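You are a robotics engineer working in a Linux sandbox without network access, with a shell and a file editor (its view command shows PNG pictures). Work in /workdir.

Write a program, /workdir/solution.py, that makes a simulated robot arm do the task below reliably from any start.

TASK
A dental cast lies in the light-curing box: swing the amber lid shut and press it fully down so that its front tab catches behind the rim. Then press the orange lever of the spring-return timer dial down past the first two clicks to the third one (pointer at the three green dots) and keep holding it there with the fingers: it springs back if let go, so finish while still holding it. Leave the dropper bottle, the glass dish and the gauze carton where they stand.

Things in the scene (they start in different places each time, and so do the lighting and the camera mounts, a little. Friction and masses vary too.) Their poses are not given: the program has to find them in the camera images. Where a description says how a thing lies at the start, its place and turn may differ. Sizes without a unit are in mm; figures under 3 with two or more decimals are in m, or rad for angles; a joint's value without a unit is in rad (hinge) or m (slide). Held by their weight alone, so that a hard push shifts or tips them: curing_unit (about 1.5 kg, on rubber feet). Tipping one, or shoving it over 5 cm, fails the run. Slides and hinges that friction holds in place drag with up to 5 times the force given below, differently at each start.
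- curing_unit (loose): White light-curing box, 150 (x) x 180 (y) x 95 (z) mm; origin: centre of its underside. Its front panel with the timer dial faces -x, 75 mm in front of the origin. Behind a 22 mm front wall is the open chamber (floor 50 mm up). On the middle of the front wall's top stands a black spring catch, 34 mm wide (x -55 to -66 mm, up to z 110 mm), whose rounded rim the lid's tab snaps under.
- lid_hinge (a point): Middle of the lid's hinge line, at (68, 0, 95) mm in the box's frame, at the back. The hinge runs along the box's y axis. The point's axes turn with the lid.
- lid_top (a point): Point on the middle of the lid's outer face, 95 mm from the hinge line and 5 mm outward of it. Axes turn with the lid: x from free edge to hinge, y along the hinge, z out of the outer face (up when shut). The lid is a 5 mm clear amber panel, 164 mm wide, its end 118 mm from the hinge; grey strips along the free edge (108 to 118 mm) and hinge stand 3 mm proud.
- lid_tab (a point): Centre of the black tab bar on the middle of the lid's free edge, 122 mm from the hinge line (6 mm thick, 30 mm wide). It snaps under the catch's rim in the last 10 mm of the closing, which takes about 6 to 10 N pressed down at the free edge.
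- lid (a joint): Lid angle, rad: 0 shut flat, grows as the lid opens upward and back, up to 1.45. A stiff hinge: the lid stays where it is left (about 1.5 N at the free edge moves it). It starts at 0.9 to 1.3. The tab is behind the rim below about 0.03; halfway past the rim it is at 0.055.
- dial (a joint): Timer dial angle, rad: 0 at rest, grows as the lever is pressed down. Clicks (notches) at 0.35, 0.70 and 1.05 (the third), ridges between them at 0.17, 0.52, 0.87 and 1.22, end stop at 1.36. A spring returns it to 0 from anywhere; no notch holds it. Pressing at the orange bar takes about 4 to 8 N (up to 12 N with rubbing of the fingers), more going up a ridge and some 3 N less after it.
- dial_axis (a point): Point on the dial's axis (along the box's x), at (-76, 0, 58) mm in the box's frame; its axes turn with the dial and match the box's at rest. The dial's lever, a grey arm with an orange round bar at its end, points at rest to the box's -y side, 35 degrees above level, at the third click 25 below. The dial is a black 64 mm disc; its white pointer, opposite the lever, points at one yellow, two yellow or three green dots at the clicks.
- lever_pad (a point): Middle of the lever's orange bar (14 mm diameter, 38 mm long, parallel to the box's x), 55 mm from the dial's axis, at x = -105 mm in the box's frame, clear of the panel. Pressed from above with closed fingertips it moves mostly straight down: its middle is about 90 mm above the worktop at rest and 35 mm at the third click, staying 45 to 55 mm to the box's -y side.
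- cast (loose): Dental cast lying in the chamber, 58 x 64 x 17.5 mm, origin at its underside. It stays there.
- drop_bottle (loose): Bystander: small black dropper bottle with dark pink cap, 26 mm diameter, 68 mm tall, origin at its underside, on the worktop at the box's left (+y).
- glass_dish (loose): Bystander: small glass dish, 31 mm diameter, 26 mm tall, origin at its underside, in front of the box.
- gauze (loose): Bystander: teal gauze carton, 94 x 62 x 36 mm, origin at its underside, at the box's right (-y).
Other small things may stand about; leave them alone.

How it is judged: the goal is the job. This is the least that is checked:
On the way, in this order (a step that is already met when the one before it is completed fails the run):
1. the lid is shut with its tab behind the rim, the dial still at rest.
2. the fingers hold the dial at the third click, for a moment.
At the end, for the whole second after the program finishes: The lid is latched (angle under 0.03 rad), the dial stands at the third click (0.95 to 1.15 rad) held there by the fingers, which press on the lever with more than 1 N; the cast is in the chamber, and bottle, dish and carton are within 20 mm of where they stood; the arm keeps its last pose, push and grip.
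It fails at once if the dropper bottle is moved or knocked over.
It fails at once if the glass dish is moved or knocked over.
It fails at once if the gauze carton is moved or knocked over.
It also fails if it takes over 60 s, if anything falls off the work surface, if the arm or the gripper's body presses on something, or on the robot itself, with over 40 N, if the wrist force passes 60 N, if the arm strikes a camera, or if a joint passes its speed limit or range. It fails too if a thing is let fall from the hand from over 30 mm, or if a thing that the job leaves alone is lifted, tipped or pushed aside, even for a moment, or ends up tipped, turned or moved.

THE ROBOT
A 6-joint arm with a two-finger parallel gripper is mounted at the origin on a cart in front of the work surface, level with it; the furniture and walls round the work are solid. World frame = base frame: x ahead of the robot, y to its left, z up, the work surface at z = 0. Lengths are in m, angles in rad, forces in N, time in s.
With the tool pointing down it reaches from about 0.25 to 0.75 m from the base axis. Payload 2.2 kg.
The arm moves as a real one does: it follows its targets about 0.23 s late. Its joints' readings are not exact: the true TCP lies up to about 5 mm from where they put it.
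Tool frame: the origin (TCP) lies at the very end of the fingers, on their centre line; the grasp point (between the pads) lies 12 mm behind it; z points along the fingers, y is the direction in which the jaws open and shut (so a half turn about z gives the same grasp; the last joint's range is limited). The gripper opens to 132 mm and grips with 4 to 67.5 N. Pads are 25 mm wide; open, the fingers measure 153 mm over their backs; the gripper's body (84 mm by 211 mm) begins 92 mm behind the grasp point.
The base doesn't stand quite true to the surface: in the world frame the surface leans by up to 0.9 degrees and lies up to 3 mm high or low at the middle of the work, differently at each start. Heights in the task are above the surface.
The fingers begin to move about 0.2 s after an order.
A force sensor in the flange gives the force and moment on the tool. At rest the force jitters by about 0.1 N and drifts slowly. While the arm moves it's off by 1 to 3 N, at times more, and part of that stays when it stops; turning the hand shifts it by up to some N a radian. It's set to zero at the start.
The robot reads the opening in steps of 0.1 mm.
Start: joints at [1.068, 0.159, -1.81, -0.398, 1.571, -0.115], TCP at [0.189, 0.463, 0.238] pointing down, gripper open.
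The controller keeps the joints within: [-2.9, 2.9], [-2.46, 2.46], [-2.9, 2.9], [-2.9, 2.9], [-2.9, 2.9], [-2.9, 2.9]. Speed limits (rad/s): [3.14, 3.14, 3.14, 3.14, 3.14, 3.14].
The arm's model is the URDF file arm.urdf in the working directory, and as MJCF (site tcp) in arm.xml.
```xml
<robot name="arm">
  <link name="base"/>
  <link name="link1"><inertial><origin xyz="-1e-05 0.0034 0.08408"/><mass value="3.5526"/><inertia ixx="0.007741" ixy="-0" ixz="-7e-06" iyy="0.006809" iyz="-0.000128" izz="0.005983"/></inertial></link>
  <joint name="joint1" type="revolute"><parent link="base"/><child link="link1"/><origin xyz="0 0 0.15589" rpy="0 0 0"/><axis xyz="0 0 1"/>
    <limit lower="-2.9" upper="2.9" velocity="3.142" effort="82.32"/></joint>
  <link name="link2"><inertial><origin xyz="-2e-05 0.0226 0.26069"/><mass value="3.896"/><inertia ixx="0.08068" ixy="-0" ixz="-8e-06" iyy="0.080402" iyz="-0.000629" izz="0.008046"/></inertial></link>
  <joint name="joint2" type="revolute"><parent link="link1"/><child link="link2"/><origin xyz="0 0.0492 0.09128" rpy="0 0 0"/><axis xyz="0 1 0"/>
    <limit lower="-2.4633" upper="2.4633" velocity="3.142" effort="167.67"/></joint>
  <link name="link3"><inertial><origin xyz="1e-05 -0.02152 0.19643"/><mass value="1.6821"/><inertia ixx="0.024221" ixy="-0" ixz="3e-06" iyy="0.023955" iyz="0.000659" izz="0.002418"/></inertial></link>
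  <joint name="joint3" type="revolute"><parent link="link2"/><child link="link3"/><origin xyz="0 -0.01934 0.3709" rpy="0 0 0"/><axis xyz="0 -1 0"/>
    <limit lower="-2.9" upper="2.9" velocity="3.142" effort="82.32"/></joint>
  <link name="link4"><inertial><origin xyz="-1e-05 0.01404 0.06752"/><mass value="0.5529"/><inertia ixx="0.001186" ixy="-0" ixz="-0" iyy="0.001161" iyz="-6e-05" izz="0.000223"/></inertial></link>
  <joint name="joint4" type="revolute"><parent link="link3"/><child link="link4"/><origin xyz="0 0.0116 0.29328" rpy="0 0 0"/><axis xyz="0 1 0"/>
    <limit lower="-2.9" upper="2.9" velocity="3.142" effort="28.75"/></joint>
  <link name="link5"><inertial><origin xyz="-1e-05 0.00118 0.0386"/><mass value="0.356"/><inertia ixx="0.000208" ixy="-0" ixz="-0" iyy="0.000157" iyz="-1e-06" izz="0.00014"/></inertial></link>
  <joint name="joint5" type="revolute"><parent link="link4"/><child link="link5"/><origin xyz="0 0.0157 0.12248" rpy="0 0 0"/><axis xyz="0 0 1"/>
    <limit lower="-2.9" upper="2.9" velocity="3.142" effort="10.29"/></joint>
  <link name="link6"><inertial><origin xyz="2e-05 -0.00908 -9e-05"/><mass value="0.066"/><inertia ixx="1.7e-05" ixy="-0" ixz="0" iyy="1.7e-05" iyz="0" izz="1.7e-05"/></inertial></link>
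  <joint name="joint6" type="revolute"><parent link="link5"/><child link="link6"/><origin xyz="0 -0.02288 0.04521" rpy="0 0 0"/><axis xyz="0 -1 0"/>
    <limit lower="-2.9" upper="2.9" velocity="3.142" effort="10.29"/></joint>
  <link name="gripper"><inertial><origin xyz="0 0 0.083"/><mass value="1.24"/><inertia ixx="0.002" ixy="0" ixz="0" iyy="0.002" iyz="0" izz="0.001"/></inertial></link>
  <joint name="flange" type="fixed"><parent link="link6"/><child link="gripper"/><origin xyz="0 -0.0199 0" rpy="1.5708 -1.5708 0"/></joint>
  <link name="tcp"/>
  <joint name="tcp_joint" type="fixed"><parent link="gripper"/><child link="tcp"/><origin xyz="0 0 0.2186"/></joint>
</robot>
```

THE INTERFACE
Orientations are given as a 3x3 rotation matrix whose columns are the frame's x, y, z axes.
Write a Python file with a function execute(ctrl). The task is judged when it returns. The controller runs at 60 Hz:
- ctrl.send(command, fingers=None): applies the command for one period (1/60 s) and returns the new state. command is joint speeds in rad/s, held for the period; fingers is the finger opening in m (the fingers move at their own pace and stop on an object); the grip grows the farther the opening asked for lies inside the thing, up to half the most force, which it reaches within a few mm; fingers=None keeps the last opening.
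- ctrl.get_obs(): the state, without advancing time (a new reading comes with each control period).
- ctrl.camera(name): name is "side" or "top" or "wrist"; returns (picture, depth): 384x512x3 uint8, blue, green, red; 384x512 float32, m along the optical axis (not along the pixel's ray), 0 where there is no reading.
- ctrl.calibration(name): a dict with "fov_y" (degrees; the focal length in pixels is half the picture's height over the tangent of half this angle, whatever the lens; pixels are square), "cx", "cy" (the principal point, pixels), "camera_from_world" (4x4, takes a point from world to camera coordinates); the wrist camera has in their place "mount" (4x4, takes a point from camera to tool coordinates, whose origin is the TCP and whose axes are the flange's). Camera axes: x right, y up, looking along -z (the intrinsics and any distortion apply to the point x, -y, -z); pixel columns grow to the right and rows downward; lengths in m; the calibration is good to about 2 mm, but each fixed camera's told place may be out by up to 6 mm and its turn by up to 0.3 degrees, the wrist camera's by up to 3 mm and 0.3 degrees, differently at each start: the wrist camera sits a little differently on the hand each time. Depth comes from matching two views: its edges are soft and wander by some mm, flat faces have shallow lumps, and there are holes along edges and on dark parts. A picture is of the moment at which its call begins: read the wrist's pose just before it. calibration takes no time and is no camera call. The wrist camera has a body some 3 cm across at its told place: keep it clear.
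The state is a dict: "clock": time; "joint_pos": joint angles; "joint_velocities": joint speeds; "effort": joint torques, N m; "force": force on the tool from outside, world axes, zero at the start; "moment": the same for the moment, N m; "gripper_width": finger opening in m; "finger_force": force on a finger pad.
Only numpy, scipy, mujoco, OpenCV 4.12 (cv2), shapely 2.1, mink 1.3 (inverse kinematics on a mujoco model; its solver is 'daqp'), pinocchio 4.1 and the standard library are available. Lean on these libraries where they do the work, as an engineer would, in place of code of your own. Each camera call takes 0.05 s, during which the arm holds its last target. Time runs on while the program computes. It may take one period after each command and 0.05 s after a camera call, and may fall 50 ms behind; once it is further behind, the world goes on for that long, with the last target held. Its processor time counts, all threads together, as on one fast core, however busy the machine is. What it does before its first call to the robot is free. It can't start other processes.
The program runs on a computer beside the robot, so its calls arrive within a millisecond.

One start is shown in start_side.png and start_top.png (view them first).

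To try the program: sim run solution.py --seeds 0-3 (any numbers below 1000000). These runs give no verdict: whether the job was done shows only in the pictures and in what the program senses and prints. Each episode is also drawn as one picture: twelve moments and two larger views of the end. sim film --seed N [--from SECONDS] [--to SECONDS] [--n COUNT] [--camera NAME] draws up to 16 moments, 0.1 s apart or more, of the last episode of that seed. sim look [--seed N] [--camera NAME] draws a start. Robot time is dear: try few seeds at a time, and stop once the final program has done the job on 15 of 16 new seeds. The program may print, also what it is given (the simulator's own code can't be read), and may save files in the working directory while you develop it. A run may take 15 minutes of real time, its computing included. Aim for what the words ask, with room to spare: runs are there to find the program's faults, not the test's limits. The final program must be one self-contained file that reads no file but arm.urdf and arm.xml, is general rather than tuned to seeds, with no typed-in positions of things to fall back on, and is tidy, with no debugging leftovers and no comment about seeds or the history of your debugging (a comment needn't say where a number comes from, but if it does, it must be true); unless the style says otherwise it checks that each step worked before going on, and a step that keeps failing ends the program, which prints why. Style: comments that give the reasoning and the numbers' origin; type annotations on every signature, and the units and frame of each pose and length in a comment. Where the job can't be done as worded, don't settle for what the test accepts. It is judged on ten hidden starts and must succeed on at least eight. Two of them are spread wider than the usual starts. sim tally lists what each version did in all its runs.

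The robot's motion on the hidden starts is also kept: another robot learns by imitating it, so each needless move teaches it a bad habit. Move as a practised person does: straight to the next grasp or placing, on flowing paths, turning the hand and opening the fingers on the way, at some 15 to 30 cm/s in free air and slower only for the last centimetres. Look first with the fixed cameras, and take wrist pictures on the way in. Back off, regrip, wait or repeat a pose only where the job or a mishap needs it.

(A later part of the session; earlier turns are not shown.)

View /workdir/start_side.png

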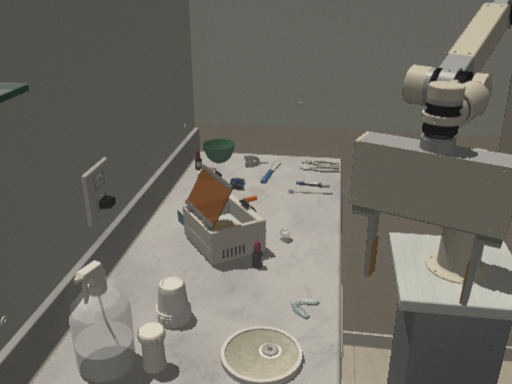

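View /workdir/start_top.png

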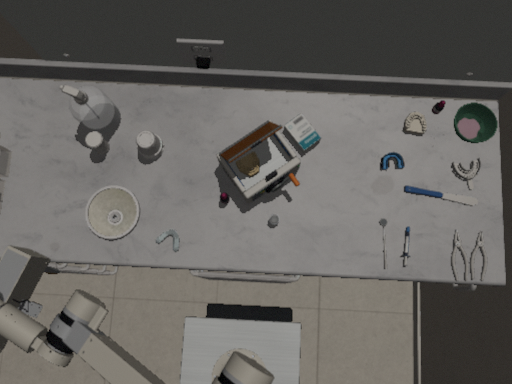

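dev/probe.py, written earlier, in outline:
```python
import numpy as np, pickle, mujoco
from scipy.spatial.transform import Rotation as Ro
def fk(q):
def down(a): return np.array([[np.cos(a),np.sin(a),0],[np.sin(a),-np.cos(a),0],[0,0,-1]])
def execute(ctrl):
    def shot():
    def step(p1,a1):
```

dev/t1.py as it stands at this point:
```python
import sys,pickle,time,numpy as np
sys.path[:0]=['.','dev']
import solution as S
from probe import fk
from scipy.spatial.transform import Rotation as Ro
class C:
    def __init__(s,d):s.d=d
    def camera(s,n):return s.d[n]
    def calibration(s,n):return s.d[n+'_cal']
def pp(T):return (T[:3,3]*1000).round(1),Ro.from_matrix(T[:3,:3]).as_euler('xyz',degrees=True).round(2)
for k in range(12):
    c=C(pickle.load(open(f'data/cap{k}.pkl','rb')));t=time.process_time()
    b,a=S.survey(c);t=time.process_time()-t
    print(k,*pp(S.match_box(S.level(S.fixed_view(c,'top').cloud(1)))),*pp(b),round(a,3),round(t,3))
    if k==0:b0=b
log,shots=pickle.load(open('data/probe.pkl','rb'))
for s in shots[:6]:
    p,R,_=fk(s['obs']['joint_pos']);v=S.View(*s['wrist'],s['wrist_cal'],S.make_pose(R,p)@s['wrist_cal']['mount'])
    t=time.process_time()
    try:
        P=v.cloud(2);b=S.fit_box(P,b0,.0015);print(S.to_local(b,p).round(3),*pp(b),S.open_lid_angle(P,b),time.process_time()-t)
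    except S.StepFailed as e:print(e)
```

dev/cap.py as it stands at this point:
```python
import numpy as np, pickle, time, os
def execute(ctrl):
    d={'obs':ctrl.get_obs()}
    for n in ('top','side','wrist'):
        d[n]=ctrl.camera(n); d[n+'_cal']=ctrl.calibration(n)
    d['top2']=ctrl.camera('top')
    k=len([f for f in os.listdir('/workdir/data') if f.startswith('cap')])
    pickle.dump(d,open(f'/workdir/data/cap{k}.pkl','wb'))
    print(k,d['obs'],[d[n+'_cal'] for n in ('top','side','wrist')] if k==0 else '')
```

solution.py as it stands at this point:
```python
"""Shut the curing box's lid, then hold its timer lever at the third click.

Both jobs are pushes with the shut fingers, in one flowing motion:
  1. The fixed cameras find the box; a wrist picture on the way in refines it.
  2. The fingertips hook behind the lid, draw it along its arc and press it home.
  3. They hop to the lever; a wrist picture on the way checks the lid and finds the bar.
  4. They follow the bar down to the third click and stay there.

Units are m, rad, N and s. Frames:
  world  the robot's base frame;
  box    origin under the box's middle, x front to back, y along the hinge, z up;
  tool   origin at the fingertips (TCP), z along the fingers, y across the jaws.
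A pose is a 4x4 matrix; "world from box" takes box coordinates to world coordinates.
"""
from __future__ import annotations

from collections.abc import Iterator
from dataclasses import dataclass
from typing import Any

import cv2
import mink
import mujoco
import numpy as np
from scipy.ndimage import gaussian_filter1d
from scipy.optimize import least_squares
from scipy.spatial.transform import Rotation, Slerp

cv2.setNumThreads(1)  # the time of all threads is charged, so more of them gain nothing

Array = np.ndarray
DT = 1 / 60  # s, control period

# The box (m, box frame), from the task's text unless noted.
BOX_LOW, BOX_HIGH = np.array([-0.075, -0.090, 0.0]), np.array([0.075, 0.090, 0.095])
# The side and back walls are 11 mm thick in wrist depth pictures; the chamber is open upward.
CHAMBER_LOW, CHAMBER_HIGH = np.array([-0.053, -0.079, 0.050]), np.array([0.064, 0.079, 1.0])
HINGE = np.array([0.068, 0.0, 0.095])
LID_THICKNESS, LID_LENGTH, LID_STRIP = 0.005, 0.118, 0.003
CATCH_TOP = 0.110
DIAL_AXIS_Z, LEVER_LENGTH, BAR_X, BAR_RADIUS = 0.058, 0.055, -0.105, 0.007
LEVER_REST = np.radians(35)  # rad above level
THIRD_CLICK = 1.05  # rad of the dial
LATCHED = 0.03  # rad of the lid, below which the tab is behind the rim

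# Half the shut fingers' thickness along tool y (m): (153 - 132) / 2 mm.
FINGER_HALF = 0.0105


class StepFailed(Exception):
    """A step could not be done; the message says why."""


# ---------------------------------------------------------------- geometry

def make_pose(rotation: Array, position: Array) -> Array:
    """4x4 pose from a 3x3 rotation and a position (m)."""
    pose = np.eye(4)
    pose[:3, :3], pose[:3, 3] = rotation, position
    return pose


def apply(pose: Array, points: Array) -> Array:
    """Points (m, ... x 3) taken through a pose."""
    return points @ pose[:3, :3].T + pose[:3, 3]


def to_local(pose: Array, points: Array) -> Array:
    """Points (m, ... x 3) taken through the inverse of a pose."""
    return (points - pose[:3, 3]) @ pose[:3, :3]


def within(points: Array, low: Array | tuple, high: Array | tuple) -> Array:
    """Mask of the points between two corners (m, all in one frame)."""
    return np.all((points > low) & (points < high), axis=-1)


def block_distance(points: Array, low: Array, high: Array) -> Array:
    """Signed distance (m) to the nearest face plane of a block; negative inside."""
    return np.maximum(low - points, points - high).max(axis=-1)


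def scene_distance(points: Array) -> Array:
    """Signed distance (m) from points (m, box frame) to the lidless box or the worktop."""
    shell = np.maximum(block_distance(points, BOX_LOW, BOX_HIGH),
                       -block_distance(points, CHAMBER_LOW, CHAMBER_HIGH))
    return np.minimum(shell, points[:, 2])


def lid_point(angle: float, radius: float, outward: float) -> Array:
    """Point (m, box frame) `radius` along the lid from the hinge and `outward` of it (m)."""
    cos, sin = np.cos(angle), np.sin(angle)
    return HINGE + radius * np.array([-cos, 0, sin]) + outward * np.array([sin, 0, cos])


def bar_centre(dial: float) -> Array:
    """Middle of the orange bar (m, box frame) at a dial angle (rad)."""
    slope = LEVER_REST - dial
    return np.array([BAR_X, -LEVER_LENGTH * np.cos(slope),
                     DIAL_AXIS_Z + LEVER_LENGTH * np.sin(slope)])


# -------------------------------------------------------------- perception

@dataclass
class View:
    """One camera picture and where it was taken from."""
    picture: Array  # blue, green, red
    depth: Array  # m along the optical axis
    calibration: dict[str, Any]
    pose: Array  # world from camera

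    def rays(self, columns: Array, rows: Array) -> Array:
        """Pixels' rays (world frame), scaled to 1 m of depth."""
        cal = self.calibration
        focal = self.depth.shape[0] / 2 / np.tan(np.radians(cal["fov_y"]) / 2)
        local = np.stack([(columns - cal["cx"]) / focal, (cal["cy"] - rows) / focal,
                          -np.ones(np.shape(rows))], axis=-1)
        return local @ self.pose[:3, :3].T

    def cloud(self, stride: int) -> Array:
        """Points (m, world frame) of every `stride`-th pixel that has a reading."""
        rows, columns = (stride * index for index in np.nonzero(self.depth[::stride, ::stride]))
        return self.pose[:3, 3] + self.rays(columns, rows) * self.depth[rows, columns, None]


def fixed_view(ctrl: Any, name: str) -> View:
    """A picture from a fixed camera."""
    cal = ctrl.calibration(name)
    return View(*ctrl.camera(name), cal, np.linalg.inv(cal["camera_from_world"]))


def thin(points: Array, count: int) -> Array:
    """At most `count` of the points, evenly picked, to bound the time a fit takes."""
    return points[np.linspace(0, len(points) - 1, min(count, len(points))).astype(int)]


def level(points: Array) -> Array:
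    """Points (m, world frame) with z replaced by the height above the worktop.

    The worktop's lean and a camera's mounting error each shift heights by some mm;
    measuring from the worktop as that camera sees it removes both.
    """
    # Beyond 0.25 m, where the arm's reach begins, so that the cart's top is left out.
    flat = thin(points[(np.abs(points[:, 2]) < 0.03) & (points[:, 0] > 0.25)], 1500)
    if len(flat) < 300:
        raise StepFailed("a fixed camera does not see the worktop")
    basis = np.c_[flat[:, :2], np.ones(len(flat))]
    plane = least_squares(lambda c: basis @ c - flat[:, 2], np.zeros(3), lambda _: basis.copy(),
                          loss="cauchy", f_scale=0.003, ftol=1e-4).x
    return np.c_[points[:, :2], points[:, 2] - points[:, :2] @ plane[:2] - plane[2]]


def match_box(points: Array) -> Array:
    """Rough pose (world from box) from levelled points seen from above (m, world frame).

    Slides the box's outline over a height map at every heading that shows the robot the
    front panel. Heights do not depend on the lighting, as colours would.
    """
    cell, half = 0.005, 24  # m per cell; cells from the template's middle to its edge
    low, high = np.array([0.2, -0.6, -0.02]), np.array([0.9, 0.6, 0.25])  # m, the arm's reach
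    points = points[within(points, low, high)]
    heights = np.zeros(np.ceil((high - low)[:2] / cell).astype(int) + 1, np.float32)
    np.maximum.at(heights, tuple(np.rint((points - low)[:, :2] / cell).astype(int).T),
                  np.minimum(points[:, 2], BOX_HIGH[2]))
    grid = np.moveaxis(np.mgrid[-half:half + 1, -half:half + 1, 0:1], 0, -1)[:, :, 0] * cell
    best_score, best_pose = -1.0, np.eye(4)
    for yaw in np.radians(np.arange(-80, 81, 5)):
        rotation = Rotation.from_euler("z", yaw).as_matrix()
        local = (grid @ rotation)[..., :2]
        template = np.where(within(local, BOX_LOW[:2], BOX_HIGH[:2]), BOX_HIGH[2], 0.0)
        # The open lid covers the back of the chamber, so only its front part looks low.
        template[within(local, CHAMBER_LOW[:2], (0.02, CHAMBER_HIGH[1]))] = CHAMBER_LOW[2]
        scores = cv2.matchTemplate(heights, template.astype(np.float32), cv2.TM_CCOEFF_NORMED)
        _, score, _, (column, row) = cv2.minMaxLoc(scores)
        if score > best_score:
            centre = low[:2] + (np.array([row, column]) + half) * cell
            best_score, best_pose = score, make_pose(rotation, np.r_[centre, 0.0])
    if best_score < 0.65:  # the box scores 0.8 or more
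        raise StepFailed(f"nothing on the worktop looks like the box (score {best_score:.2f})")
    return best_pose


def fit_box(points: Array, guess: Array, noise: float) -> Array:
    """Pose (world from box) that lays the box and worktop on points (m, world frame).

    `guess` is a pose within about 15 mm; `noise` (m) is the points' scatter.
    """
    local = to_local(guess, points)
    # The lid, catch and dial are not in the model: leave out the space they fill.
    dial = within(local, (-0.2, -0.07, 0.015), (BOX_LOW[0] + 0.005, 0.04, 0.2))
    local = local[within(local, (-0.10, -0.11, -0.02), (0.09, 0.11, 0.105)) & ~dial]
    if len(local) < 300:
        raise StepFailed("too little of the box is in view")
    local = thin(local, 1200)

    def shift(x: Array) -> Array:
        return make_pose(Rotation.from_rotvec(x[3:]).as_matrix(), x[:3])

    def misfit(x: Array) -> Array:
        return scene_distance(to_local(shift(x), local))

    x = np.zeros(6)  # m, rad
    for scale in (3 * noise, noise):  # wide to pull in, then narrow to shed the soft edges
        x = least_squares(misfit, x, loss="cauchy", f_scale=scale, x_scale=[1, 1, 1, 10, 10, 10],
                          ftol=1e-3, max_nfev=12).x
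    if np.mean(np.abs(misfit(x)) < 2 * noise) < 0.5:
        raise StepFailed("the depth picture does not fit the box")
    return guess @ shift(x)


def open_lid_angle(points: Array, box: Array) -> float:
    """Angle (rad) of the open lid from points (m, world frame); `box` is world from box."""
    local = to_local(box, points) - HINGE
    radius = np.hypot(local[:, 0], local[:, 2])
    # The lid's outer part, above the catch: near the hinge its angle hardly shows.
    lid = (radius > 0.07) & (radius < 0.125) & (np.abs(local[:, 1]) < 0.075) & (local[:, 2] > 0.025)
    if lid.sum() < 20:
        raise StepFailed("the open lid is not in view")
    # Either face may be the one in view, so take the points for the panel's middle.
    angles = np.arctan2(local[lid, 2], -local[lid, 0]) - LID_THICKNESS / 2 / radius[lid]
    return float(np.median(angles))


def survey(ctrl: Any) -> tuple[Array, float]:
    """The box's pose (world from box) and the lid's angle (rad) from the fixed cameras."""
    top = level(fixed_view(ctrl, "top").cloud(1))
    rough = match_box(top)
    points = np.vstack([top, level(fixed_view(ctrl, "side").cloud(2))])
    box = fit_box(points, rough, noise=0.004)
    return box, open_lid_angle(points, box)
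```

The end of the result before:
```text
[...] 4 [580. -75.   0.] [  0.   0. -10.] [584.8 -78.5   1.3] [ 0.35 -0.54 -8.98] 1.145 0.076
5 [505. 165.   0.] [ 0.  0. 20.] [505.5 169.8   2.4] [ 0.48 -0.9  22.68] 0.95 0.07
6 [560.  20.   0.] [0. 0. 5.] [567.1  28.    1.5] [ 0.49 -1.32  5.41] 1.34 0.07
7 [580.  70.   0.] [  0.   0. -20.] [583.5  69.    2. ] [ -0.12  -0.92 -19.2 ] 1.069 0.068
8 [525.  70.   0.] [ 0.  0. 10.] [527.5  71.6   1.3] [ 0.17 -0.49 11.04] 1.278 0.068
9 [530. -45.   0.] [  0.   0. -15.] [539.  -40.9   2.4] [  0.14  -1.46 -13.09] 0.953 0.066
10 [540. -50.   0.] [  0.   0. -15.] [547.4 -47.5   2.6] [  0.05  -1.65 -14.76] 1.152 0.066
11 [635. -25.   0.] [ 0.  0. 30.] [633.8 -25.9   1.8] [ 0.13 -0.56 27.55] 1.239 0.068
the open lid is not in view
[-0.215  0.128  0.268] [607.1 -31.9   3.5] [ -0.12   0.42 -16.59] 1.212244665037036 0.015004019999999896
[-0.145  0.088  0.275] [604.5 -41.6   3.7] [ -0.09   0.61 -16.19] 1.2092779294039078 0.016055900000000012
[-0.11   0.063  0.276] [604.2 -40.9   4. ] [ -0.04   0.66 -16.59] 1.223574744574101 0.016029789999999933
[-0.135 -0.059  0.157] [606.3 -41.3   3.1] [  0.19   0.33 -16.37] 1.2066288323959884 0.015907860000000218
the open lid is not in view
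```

```bash
cd /workdir; python - <<'E'
s=open('solution.py').read()
a=s.index('def block_distance');b=s.index('def lid_point')
s=s[:a]+'''def visible_faces(eye: Array) -> Array:
    """Faces of the lidless box and the worktop that are turned to `eye` (m, box frame).

    Each is a rectangle, given by its low and high corner (n x 2 x 3; m, box frame).
    Faces turned away are left out, or a thin wall could be matched by its wrong side.
    """
    (x0, y0, _), (x1, y1, top) = BOX_LOW, BOX_HIGH
    (u0, v0, floor), (u1, v1, _) = CHAMBER_LOW, CHAMBER_HIGH
    faces = [[(-1, -1, 0), (1, 1, 0)], [(u0, v0, floor), (u1, v1, floor)],  # worktop, floor
             [(x0, y0, top), (u0, y1, top)],  # tops of the front and side walls
             [(x0, y0, top), (x1, v0, top)], [(x0, v1, top), (x1, y1, top)]]
    for low, high, outward in ((BOX_LOW, BOX_HIGH, 1), (CHAMBER_LOW, CHAMBER_HIGH, -1)):
        for axis in (0, 1):
            for place, normal in ((low[axis], -outward), (high[axis], outward)):
                if normal * (eye[axis] - place) > 0:
                    faces.append(np.array([low, high]))
                    faces[-1][:, axis] = place
    return np.array(faces)


def face_distance(points: Array, faces: Array) -> Array:
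    """Distance (m) from each point (m, box frame) to the nearest of `faces`."""
    gaps = points[:, None] - np.clip(points[:, None], faces[:, 0], faces[:, 1])
    return np.sqrt(np.einsum("pfk,pfk->pf", gaps, gaps).min(axis=1))


'''+s[b:]
s=s.replace('np.array([0.064, 0.079, 1.0])','np.array([0.064, 0.079, 0.095])').replace("; the chamber is open upward.",".")
s=s.replace('def fit_box(points: Array, guess: Array, noise: float)','def fit_box(points: Array, eye: Array, guess: Array, noise: float)')
s=s.replace('''    `guess` is a pose within about 15 mm; `noise` (m) is the points' scatter.''','''    `eye` is the camera's place (m, world frame), `guess` a pose within about 20 mm and
    `noise` the points' scatter (m).''')
s=s.replace("local = thin(local, 1200)\n","local, faces = thin(local, 900), visible_faces(to_local(guess, eye))\n")
s=s.replace("scene_distance(to_local(shift(x), local))","face_distance(to_local(shift(x), local), faces)").replace("np.abs(misfit(x)) < 2","misfit(x) < 2")
s=s.replace("(3 * noise, noise)","(0.008, noise)")
a=s.index('    top = level(fixed')
s=s[:a]+'''    top, side = fixed_view(ctrl, "top"), fixed_view(ctrl, "side")
    points = level(top.cloud(1))
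    box = fit_box(points, top.pose[:3, 3], match_box(points), noise=0.004)
    # From above a steep lid is seen edge on; the side camera makes up for that.
    return box, open_lid_angle(np.vstack([points, level(side.cloud(2))]), box)
'''
open('solution.py','w').write(s)
t=open('dev/t1.py').read().replace("S.fit_box(P,b0,.0015);","S.fit_box(P,v.pose[:3,3],b0,.0015);")
t+='''
rng=np.random.default_rng(0)
for s in shots[1:3]:
    p,R,_=fk(s['obs']['joint_pos']);v=S.View(*s['wrist'],s['wrist_cal'],S.make_pose(R,p)@s['wrist_cal']['mount']);P=v.cloud(2)
    ref=S.fit_box(P,v.pose[:3,3],b0,.0015);E=[]
    for i in range(40):
        g=ref@S.make_pose(Ro.from_rotvec(rng.uniform(-1,1,3)*[.03,.03,.07]).as_matrix(),rng.uniform(-1,1,3)*[.018,.018,.008])
        try:E.append(np.linalg.norm(S.fit_box(P,v.pose[:3,3],g,.0015)[:3,3]-ref[:3,3])*1e3)
        except S.StepFailed:E.append(-1)
    print(np.sort(E).round(1))
'''
open('dev/t1.py','w').write(t)
E
OMP_NUM_THREADS=1 OPENBLAS_NUM_THREADS=1 python dev/t1.py
```

```text
0 [610. -35.   0.] [  0.   0. -15.] [615.4 -34.1   2.4] [  0.61  -1.5  -14.65] 1.223 0.067
1 [535. -20.   0.] [  0.   0. -10.] [540.  -22.6   2.8] [ 0.1  -1.08 -9.71] 0.921 0.064
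2 [580.  25.   0.] [  0.   0. -10.] [586.8  26.6   3.7] [ 0.6  -1.7  -9.39] 1.056 0.064
3 [610. -90.   0.] [0. 0. 5.] [617.4 -94.1   2.4] [-0.75 -0.88  3.67] 1.144 0.064
4 [580. -75.   0.] [  0.   0. -10.] [583.  -75.    1.8] [ 0.43 -0.62 -8.39] 1.166 0.064
5 [505. 165.   0.] [ 0.  0. 20.] [510.4 170.5   3.5] [ 0.63 -1.38 22.02] 0.913 0.063
6 [560.  20.   0.] [0. 0. 5.] [567.9  20.8   1.8] [ 0.31 -1.48  5.38] 1.343 0.061
7 [580.  70.   0.] [  0.   0. -20.] [586.1  66.8   1.6] [ -0.23  -0.8  -18.97] 1.037 0.061
8 [525.  70.   0.] [ 0.  0. 10.] [528.3  71.7   1. ] [ 0.44 -0.28 10.91] 1.263 0.061
9 [530. -45.   0.] [  0.   0. -15.] [535.7 -47.8   1.3] [  0.07  -0.45 -13.75] 0.95 0.065
10 [540. -50.   0.] [  0.   0. -15.] [547.5 -51.9   2.6] [  0.02  -0.9  -14.3 ] 1.119 0.063
11 [635. -25.   0.] [ 0.  0. 30.] [638.5 -27.7   1.8] [ 0.09 -0.58 28.78] 1.208 0.063
the open lid is not in view
[-0.215  0.139  0.268] [603.9 -42.5   3.6] [ -0.18   0.47 -16.37] 1.2118985114145508 0.02437053999999983
[-0.145  0.088  0.275] [604.6 -41.7   3.7] [ -0.09   0.58 -16.14] 1.209125118112867 0.018973970000000007
[-0.11   0.063  0.276] [604.5 -40.8   4. ] [ -0.03   0.65 -16.47] 1.2223239804274 0.02096881000000006
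[-0.136 -0.059  0.157] [606.5 -41.1   3. ] [  0.19   0.46 -16.28] 1.200456712488378 0.019049780000000016
the open lid is not in view
[0.  0.1 0.1 0.1 0.1 0.1 0.1 0.1 0.1 0.1 0.1 0.1 0.1 0.1 0.1 0.1 0.1 0.2
 0.2 0.2 0.2 0.2 0.2 0.2 0.2 0.2 0.2 0.2 0.2 0.2 0.3 0.3 0.3 0.3 0.3 0.3
 0.4 0.4 0.4 0.4]
[0.  0.1 0.1 0.1 0.1 0.1 0.1 0.1 0.1 0.1 0.1 0.1 0.1 0.1 0.1 0.1 0.1 0.1
 0.1 0.1 0.2 0.2 0.2 0.2 0.2 0.2 0.2 0.2 0.2 0.2 0.2 0.2 0.2 0.2 0.2 0.2
 0.3 0.3 0.4 0.4]
```

```bash
cd /workdir; cp solution.py dev/percept.txt; cat > dev/motion.txt <<'E'


def shut_lid_angle(points: Array, box: Array) -> float:
    """Angle (rad) of the lowered lid from points (m, world frame); `box` is world from box.

    The lid is compared with the front wall's top in the same picture, so the camera's
    mounting error drops out.
    """
    local = to_local(box, points)
    local[:, 1] = np.abs(local[:, 1])  # both sides alike; the fingers and catch are in the middle
    lid = local[within(local, (-0.033, 0.03, 0.09), (-0.005, 0.07, 0.16))]
    wall = local[within(local, (-0.070, 0.03, 0.085), (-0.058, 0.07, 0.105))]
    if min(len(lid), len(wall)) < 20:
        raise StepFailed("the lowered lid is not in view")
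    gaps = lid[:, 2] - np.median(wall[:, 2]) - LID_THICKNESS
    return float(np.median(np.arctan2(gaps, HINGE[0] - lid[:, 0])))


def bar_shift(view: View, box: Array) -> Array | None:
    """How far (m, box frame) the resting bar is from where `box` (world from box) puts it.

    None if the whole bar is not in view.
    """
    orange = cv2.inRange(cv2.cvtColor(view.picture, cv2.COLOR_BGR2HSV), (5, 150, 50), (25, 255, 255))
    count, labels, stats, _ = cv2.connectedComponentsWithStats(orange)
    rest, eye = bar_centre(0.0), to_local(box, view.pose[:3, 3])
    for label in range(1, count):
        if not 100 < stats[label, cv2.CC_STAT_AREA] < 3000:  # pixels; the lid is larger
            continue
        rows, columns = np.nonzero(labels == label)
        # The outline is cast onto the level of the bar's axis: colour edges are sharp,
        # depth edges are not.
        rays = view.rays(columns, rows) @ box[:3, :3]
        spots = eye + rays * ((rest[2] - eye[2]) / rays[:, 2:])
        low, high = np.percentile(spots, [2, 98], axis=0)
        shift = (low + high) / 2 - rest
        # The bar measures 38 x 14 mm; the amber finger pads and lid have other shapes.
        if within(high - low, (0.030, 0.010, -1), (0.046, 0.020, 1)) and np.linalg.norm(shift) < 0.03:
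            return shift
    return None


# ------------------------------------------------------------------ motion

@dataclass
class Waypoint:
    """A corner of a path."""
    pose: Array  # world from tool
    speed: float  # m/s, the most on the leg that leads to it


class Arm:
    """The robot, steered by the pose of its shut fingertips."""

    def __init__(self, ctrl: Any) -> None:
        model = mujoco.MjModel.from_xml_path("arm.xml")
        self.ctrl = ctrl
        self.task = mink.FrameTask("tcp", "site", position_cost=1.0, orientation_cost=0.3)
        # 2 rad/s leaves room for overshoot below the joints' limit of 3.14 rad/s.
        self.limits = [mink.ConfigurationLimit(model), mink.VelocityLimit(
            model, {model.joint(i).name: 2.0 for i in range(model.njnt)})]
        self.ordered, self.measured = mink.Configuration(model), mink.Configuration(model)
        self.state = ctrl.get_obs()
        self.ordered.update(self.state["joint_pos"])
        self.target = self.pose()  # world from tool; the arm follows it about 0.23 s late
        self.speed = 0.0  # m/s of the target

    def pose(self) -> Array:
        """The measured pose (world from tool)."""
        self.measured.update(self.state["joint_pos"])
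        return self.measured.get_transform_frame_to_world("tcp", "site").as_matrix()

    def look(self) -> View:
        """A wrist picture."""
        self.state = self.ctrl.get_obs()
        cal = self.ctrl.calibration("wrist")
        pose = self.pose() @ cal["mount"]
        return View(*self.ctrl.camera("wrist"), cal, pose)

    def step(self, target: Array) -> None:
        """Steer to `target` (world from tool) for one period, with the fingers shut."""
        self.task.set_target(mink.SE3.from_matrix(target))
        rates = mink.solve_ik(self.ordered, [self.task], DT, "daqp", damping=1e-6, limits=self.limits)
        self.ordered.integrate_inplace(rates, DT)
        self.speed = float(np.linalg.norm(target[:3, 3] - self.target[:3, 3])) / DT
        self.target = target
        self.state = self.ctrl.send(rates, 0.0)

    def follow(self, waypoints: list[Waypoint], end_speed: float = 0.0) -> Iterator[None]:
        """Flow through the waypoints from the present motion, yielding after each period.

        The path ends at `end_speed` (m/s), so that the next move can carry on from it.
        """
        poses = np.array([self.target] + [w.pose for w in waypoints])
        legs = np.maximum(np.linalg.norm(np.diff(poses[:, :3, 3], axis=0), axis=1), 1e-6)
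        knots = np.r_[0, np.cumsum(legs)]
        along, spacing = np.linspace(0, knots[-1], int(knots[-1] / 0.001) + 3, retstep=True)
        points = np.stack([np.interp(along, knots, poses[:, k, 3]) for k in range(3)], axis=1)
        # Round the corners; mirroring the path through its ends keeps those in place.
        pad = int(4 * ROUNDING / 0.001)
        points = gaussian_filter1d(np.pad(points, ((pad, pad), (0, 0)), "reflect", reflect_type="odd"),
                                   ROUNDING / 0.001, axis=0)[pad:-pad]
        steps = np.linalg.norm(np.diff(points, axis=0), axis=1) + 1e-9
        length = np.r_[0, np.cumsum(steps)]
        bend = np.linalg.norm(np.gradient(np.gradient(points, length, axis=0), length, axis=0), axis=1)
        # Squared speeds: capped by the legs and the bends, then by speeding up and braking.
        caps = np.array([w.speed for w in waypoints])[np.searchsorted(knots[1:-1], along)]
        squared = np.minimum(caps ** 2, ACCELERATION / (bend + 1e-6))
        squared[0], squared[-1] = self.speed ** 2, end_speed ** 2
        gain = 2 * ACCELERATION * length
        squared = np.minimum.accumulate(squared - gain) + gain
        squared = np.minimum.accumulate((squared + gain)[::-1])[::-1] - gain
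        speeds = np.sqrt(np.maximum(squared, 1e-8))
        times = np.r_[0, np.cumsum(2 * steps / (speeds[1:] + speeds[:-1]))]
        ticks = np.linspace(0, times[-1], max(1, round(times[-1] / DT)) + 1)[1:]
        rotations = Slerp(knots, Rotation.from_matrix(poses[:, :3, :3]))(np.interp(ticks, times, along))
        positions = np.stack([np.interp(ticks, times, points[:, k]) for k in range(3)], axis=1)
        for rotation, position in zip(rotations.as_matrix(), positions):
            self.step(make_pose(rotation, position))
            yield


def hand_pose(box: Array, tip: Array, tilt: float = 0.0) -> Array:
    """Pose (world from tool) with the TCP at `tip` (m, box frame); `box` is world from box.

    The fingers point down, and toward the box's back by `tilt` (rad). Tool x lies along the
    hinge, which is near the hand's heading at the start and puts the wrist camera on the
    box's left, with both lid and lever in view.
    """
    cos, sin = np.cos(tilt), np.sin(tilt)
    return box @ make_pose(np.array([[0, cos, sin], [1, 0, 0], [0, sin, -cos]]), tip)


def edge_pose(box: Array, edge: Array, tilt: float) -> Array:
    """As hand_pose, but placing the fingertips' front edge at `edge` (m, box frame)."""
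    return hand_pose(box, edge + FINGER_HALF * np.array([np.cos(tilt), 0, np.sin(tilt)]), tilt)


# -------------------------------------------------------------------- job
ROUNDING=0.007
ACCELERATION=0.8
FREE_SPEED=0.28
HOOK_TILT=0.4
SWING_END=0.13

def swing_path(box: Array, start_angle: float) -> list[Waypoint]:
    """Over the lid standing at `start_angle` (rad), down behind it and along its arc."""
    over = lid_point(start_angle, LID_LENGTH, LID_THICKNESS + LID_STRIP) + (0.016, 0, 0.026)
    path = [Waypoint(edge_pose(box, over, HOOK_TILT), FREE_SPEED)]
    for angle in np.linspace(start_angle + 0.12, SWING_END, 30):
        share = min(1.0, angle / start_angle)
        tilt = HOOK_TILT * share
        radius = 0.096 + 0.008 * share ** 3
        lean = np.pi / 2 - angle - tilt
        outward = LID_THICKNESS + max(0.0, LID_STRIP - (LID_LENGTH - radius) * np.tan(lean))
        path.append(Waypoint(edge_pose(box, lid_point(angle, radius, outward), tilt), 0.15))
    return path


def execute(ctrl: Any) -> None:
    arm = Arm(ctrl)
    box, angle = survey(ctrl)
    print('fixed',box[:3,3],angle)
    path = swing_path(box, angle)
    for _ in arm.follow(path[:1], FREE_SPEED):
        if np.linalg.norm(arm.target[:3,3]-path[0].pose[:3,3]) < 0.09: break
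    view = arm.look()
    points = view.cloud(2)
    box = fit_box(points, view.pose[:3, 3], box, 0.0015)
    angle = open_lid_angle(points, box)
    print('wrist',box[:3,3],angle,bar_shift(view,box))
    ctrl.box=box
    zero=arm.state['force'].copy()
    for _ in arm.follow(swing_path(box, angle), 0.03):
        if np.linalg.norm(arm.state['force']-zero)>30: return
    tip=to_local(box,arm.target[:3,3]);n=0
    for i in range(240):
        F=(arm.state['force']-zero)[2]
        tip[2]-=DT*0.02*(1-F/22)
        arm.step(hand_pose(box,tip,HOOK_TILT*SWING_END/angle))
        n+=F>20
        if n>20:break
    top=bar_centre(0)+(-.004,0,BAR_RADIUS)
    for _ in arm.follow([Waypoint(hand_pose(box,np.r_[tip[:2],.13]),.2),Waypoint(hand_pose(box,np.r_[top[:2],.13]),.2),Waypoint(hand_pose(box,top+(0,0,.01)),.2)],.05):
        if to_local(box,arm.pose()[:3,3])[2]>.115: break
    view=arm.look();sh=bar_shift(view,box)
    print(to_local(box,arm.pose()[:3,3]),to_local(box,arm.target[:3,3]),sh,shut_lid_angle(view.cloud(2),box))
    for _ in arm.follow([Waypoint(hand_pose(box,np.r_[top[:2],.13]),.2),Waypoint(hand_pose(box,top+(0,0,.01)),.2)]+[Waypoint(hand_pose(box,bar_centre(a)+(-.004,0,BAR_RADIUS)),.05) for a in np.linspace(0,1.07,15)]):
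        if np.linalg.norm(arm.state['force']-zero)>30: return
    for i in range(60):arm.step(arm.target)
    arm.look();ctrl.camera('side')
E
cat > dev/wrap.txt <<'E'


_execute=execute
def execute(ctrl):
    import pickle,os
    class W:
        def __init__(s):s.log=[];s.shots=[];s.box=None
        def send(s,c,f=None):
            o=ctrl.send(c,f);s.log.append((np.array(c),o));return o
        def get_obs(s):return ctrl.get_obs()
        def calibration(s,n):return ctrl.calibration(n)
        def camera(s,n):
            o=ctrl.get_obs();r=ctrl.camera(n);s.shots.append((n,o,r,ctrl.calibration(n)));return r
    w=W();q0=ctrl.get_obs()['joint_pos']
    try:
        _execute(w)
        if POST:
            w.camera('wrist')
            for i in range(60):w.send(np.zeros(6))
            w.camera('wrist');w.camera('side');w.camera('top')
    finally:
        k=len([f for f in os.listdir('/workdir/data') if f.startswith('run')])
        pickle.dump((q0,w.log,w.shots,w.box),open(f'/workdir/data/run{k}.pkl','wb'));print('log',k)
POST=True
E
cat dev/percept.txt dev/motion.txt dev/wrap.txt > dev/try.py; sim run dev/try.py --seeds 0
cat > dev/plot.py <<'E'
import sys,pickle,numpy as np,cv2
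sys.path[:0]=['.','dev']
from probe import fk
def load(k):
    q0,log,shots,box=pickle.load(open(f'data/run{k}.pkl','rb'))
    qc=q0+np.cumsum([c for c,o in log],0)/60
    L=lambda p:(p-box[:3,3])@box[:3,:3]
    t=np.array([o['clock'] for c,o in log]);C=L(np.array([fk(q)[0] for q in qc]));M=L(np.array([fk(o['joint_pos'])[0] for c,o in log]))
    F=np.array([o['force'] for c,o in log])@box[:3,:3]
    return t,C*1e3,M*1e3,F,shots,box
def chart(series,rx,ry,gx,gy,W=900,H=420,title=''):
    im=np.full((H,W,3),255,np.uint8);X=lambda x:(np.array(x)-rx[0])/(rx[1]-rx[0])*W;Y=lambda y:(ry[1]-np.array(y))/(ry[1]-ry[0])*H
    for g in np.arange(np.ceil(rx[0]/gx)*gx,rx[1],gx):cv2.line(im,(int(X(g)),0),(int(X(g)),H),(225,)*3);cv2.putText(im,f'{g:g}',(int(X(g)),H-3),0,.4,(0,0,0))
    for g in np.arange(np.ceil(ry[0]/gy)*gy,ry[1],gy):cv2.line(im,(0,int(Y(g))),(W,int(Y(g))),(225,)*3);cv2.putText(im,f'{g:g}',(0,int(Y(g))),0,.4,(0,0,0))
    for (x,y),c in zip(series,[(0,0,220),(0,150,0),(220,0,0),(0,0,0),(200,0,200),(0,160,200),(160,160,0),(120,120,120)]*3):cv2.polylines(im,[np.c_[X(x),Y(y)].astype(np.int32)],False,c,1,cv2.LINE_AA)
    cv2.putText(im,title,(60,15),0,.5,(0,0,0));cv2.rectangle(im,(0,0),(W-1,H-1),(0,0,0));return im
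if __name__=='__main__':
    t,C,M,F,shots,box=load(sys.argv[1])
    V=np.linalg.norm(np.gradient(M,t,axis=0),axis=1);j=np.argmax((M[:,0]<-80)&(M[:,2]<125));i=np.argmax(M[:,2]<125)
    cv2.imwrite('dev/a.png',np.vstack([np.hstack([chart([(t,F[:,k]) for k in range(3)],(0,t[-1]),(-10,35),.5,5,title='F xyz'),chart([(C[:,0],C[:,2]),(M[:,0],M[:,2])],(-300,250),(20,277),20,20,title='xz cmd, meas')]),
      np.hstack([chart([(t,V),(t,C[:,2]),(t,M[:,2])],(0,t[-1]),(0,320),.5,20,title='speed, zc, zm'),chart([(M[i:j,2],F[i:j,2]),(M[j:,2],F[j:,2]),(M[j:,2],F[j:,1]),(C[i:j,2],F[i:j,2])],(30,125),(-10,35),5,5,title='Fz vs z')])]))
    ims=[r[0] for n,o,r,c in shots if n=='wrist'];cv2.imwrite('dev/b.png',np.hstack(ims[:2]+ims[-1:]))
E
python dev/plot.py 0
```

```text
seed 0: ran (12.34 s, 0.09 s of it while the program computed)
  peaks (forces smoothed over 0.04 s; joint_speed as a share of its limit): {'wrist_N': 39.73, 'joint_speed': 0.2}
  printed:
    fixed [ 0.61544411 -0.03405432  0.00239769] 1.2188415954744032
    wrist [ 0.60448767 -0.04112004  0.00455886] 1.2074927084397438 [0.00299247 0.00072007 0.        ]
    [-0.01982761 -0.00226476  0.11567702] [-0.04036019 -0.0117792   0.12999998] [0.00467351 0.00125592 0.        ] 0.004741483536522538
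    log 0
seed 0 drawn, picture: /workdir/pics/film_14_0.png
1 run
```

View /workdir/pics/film_14_0.png

View /workdir/dev/a.png

View /workdir/dev/b.png

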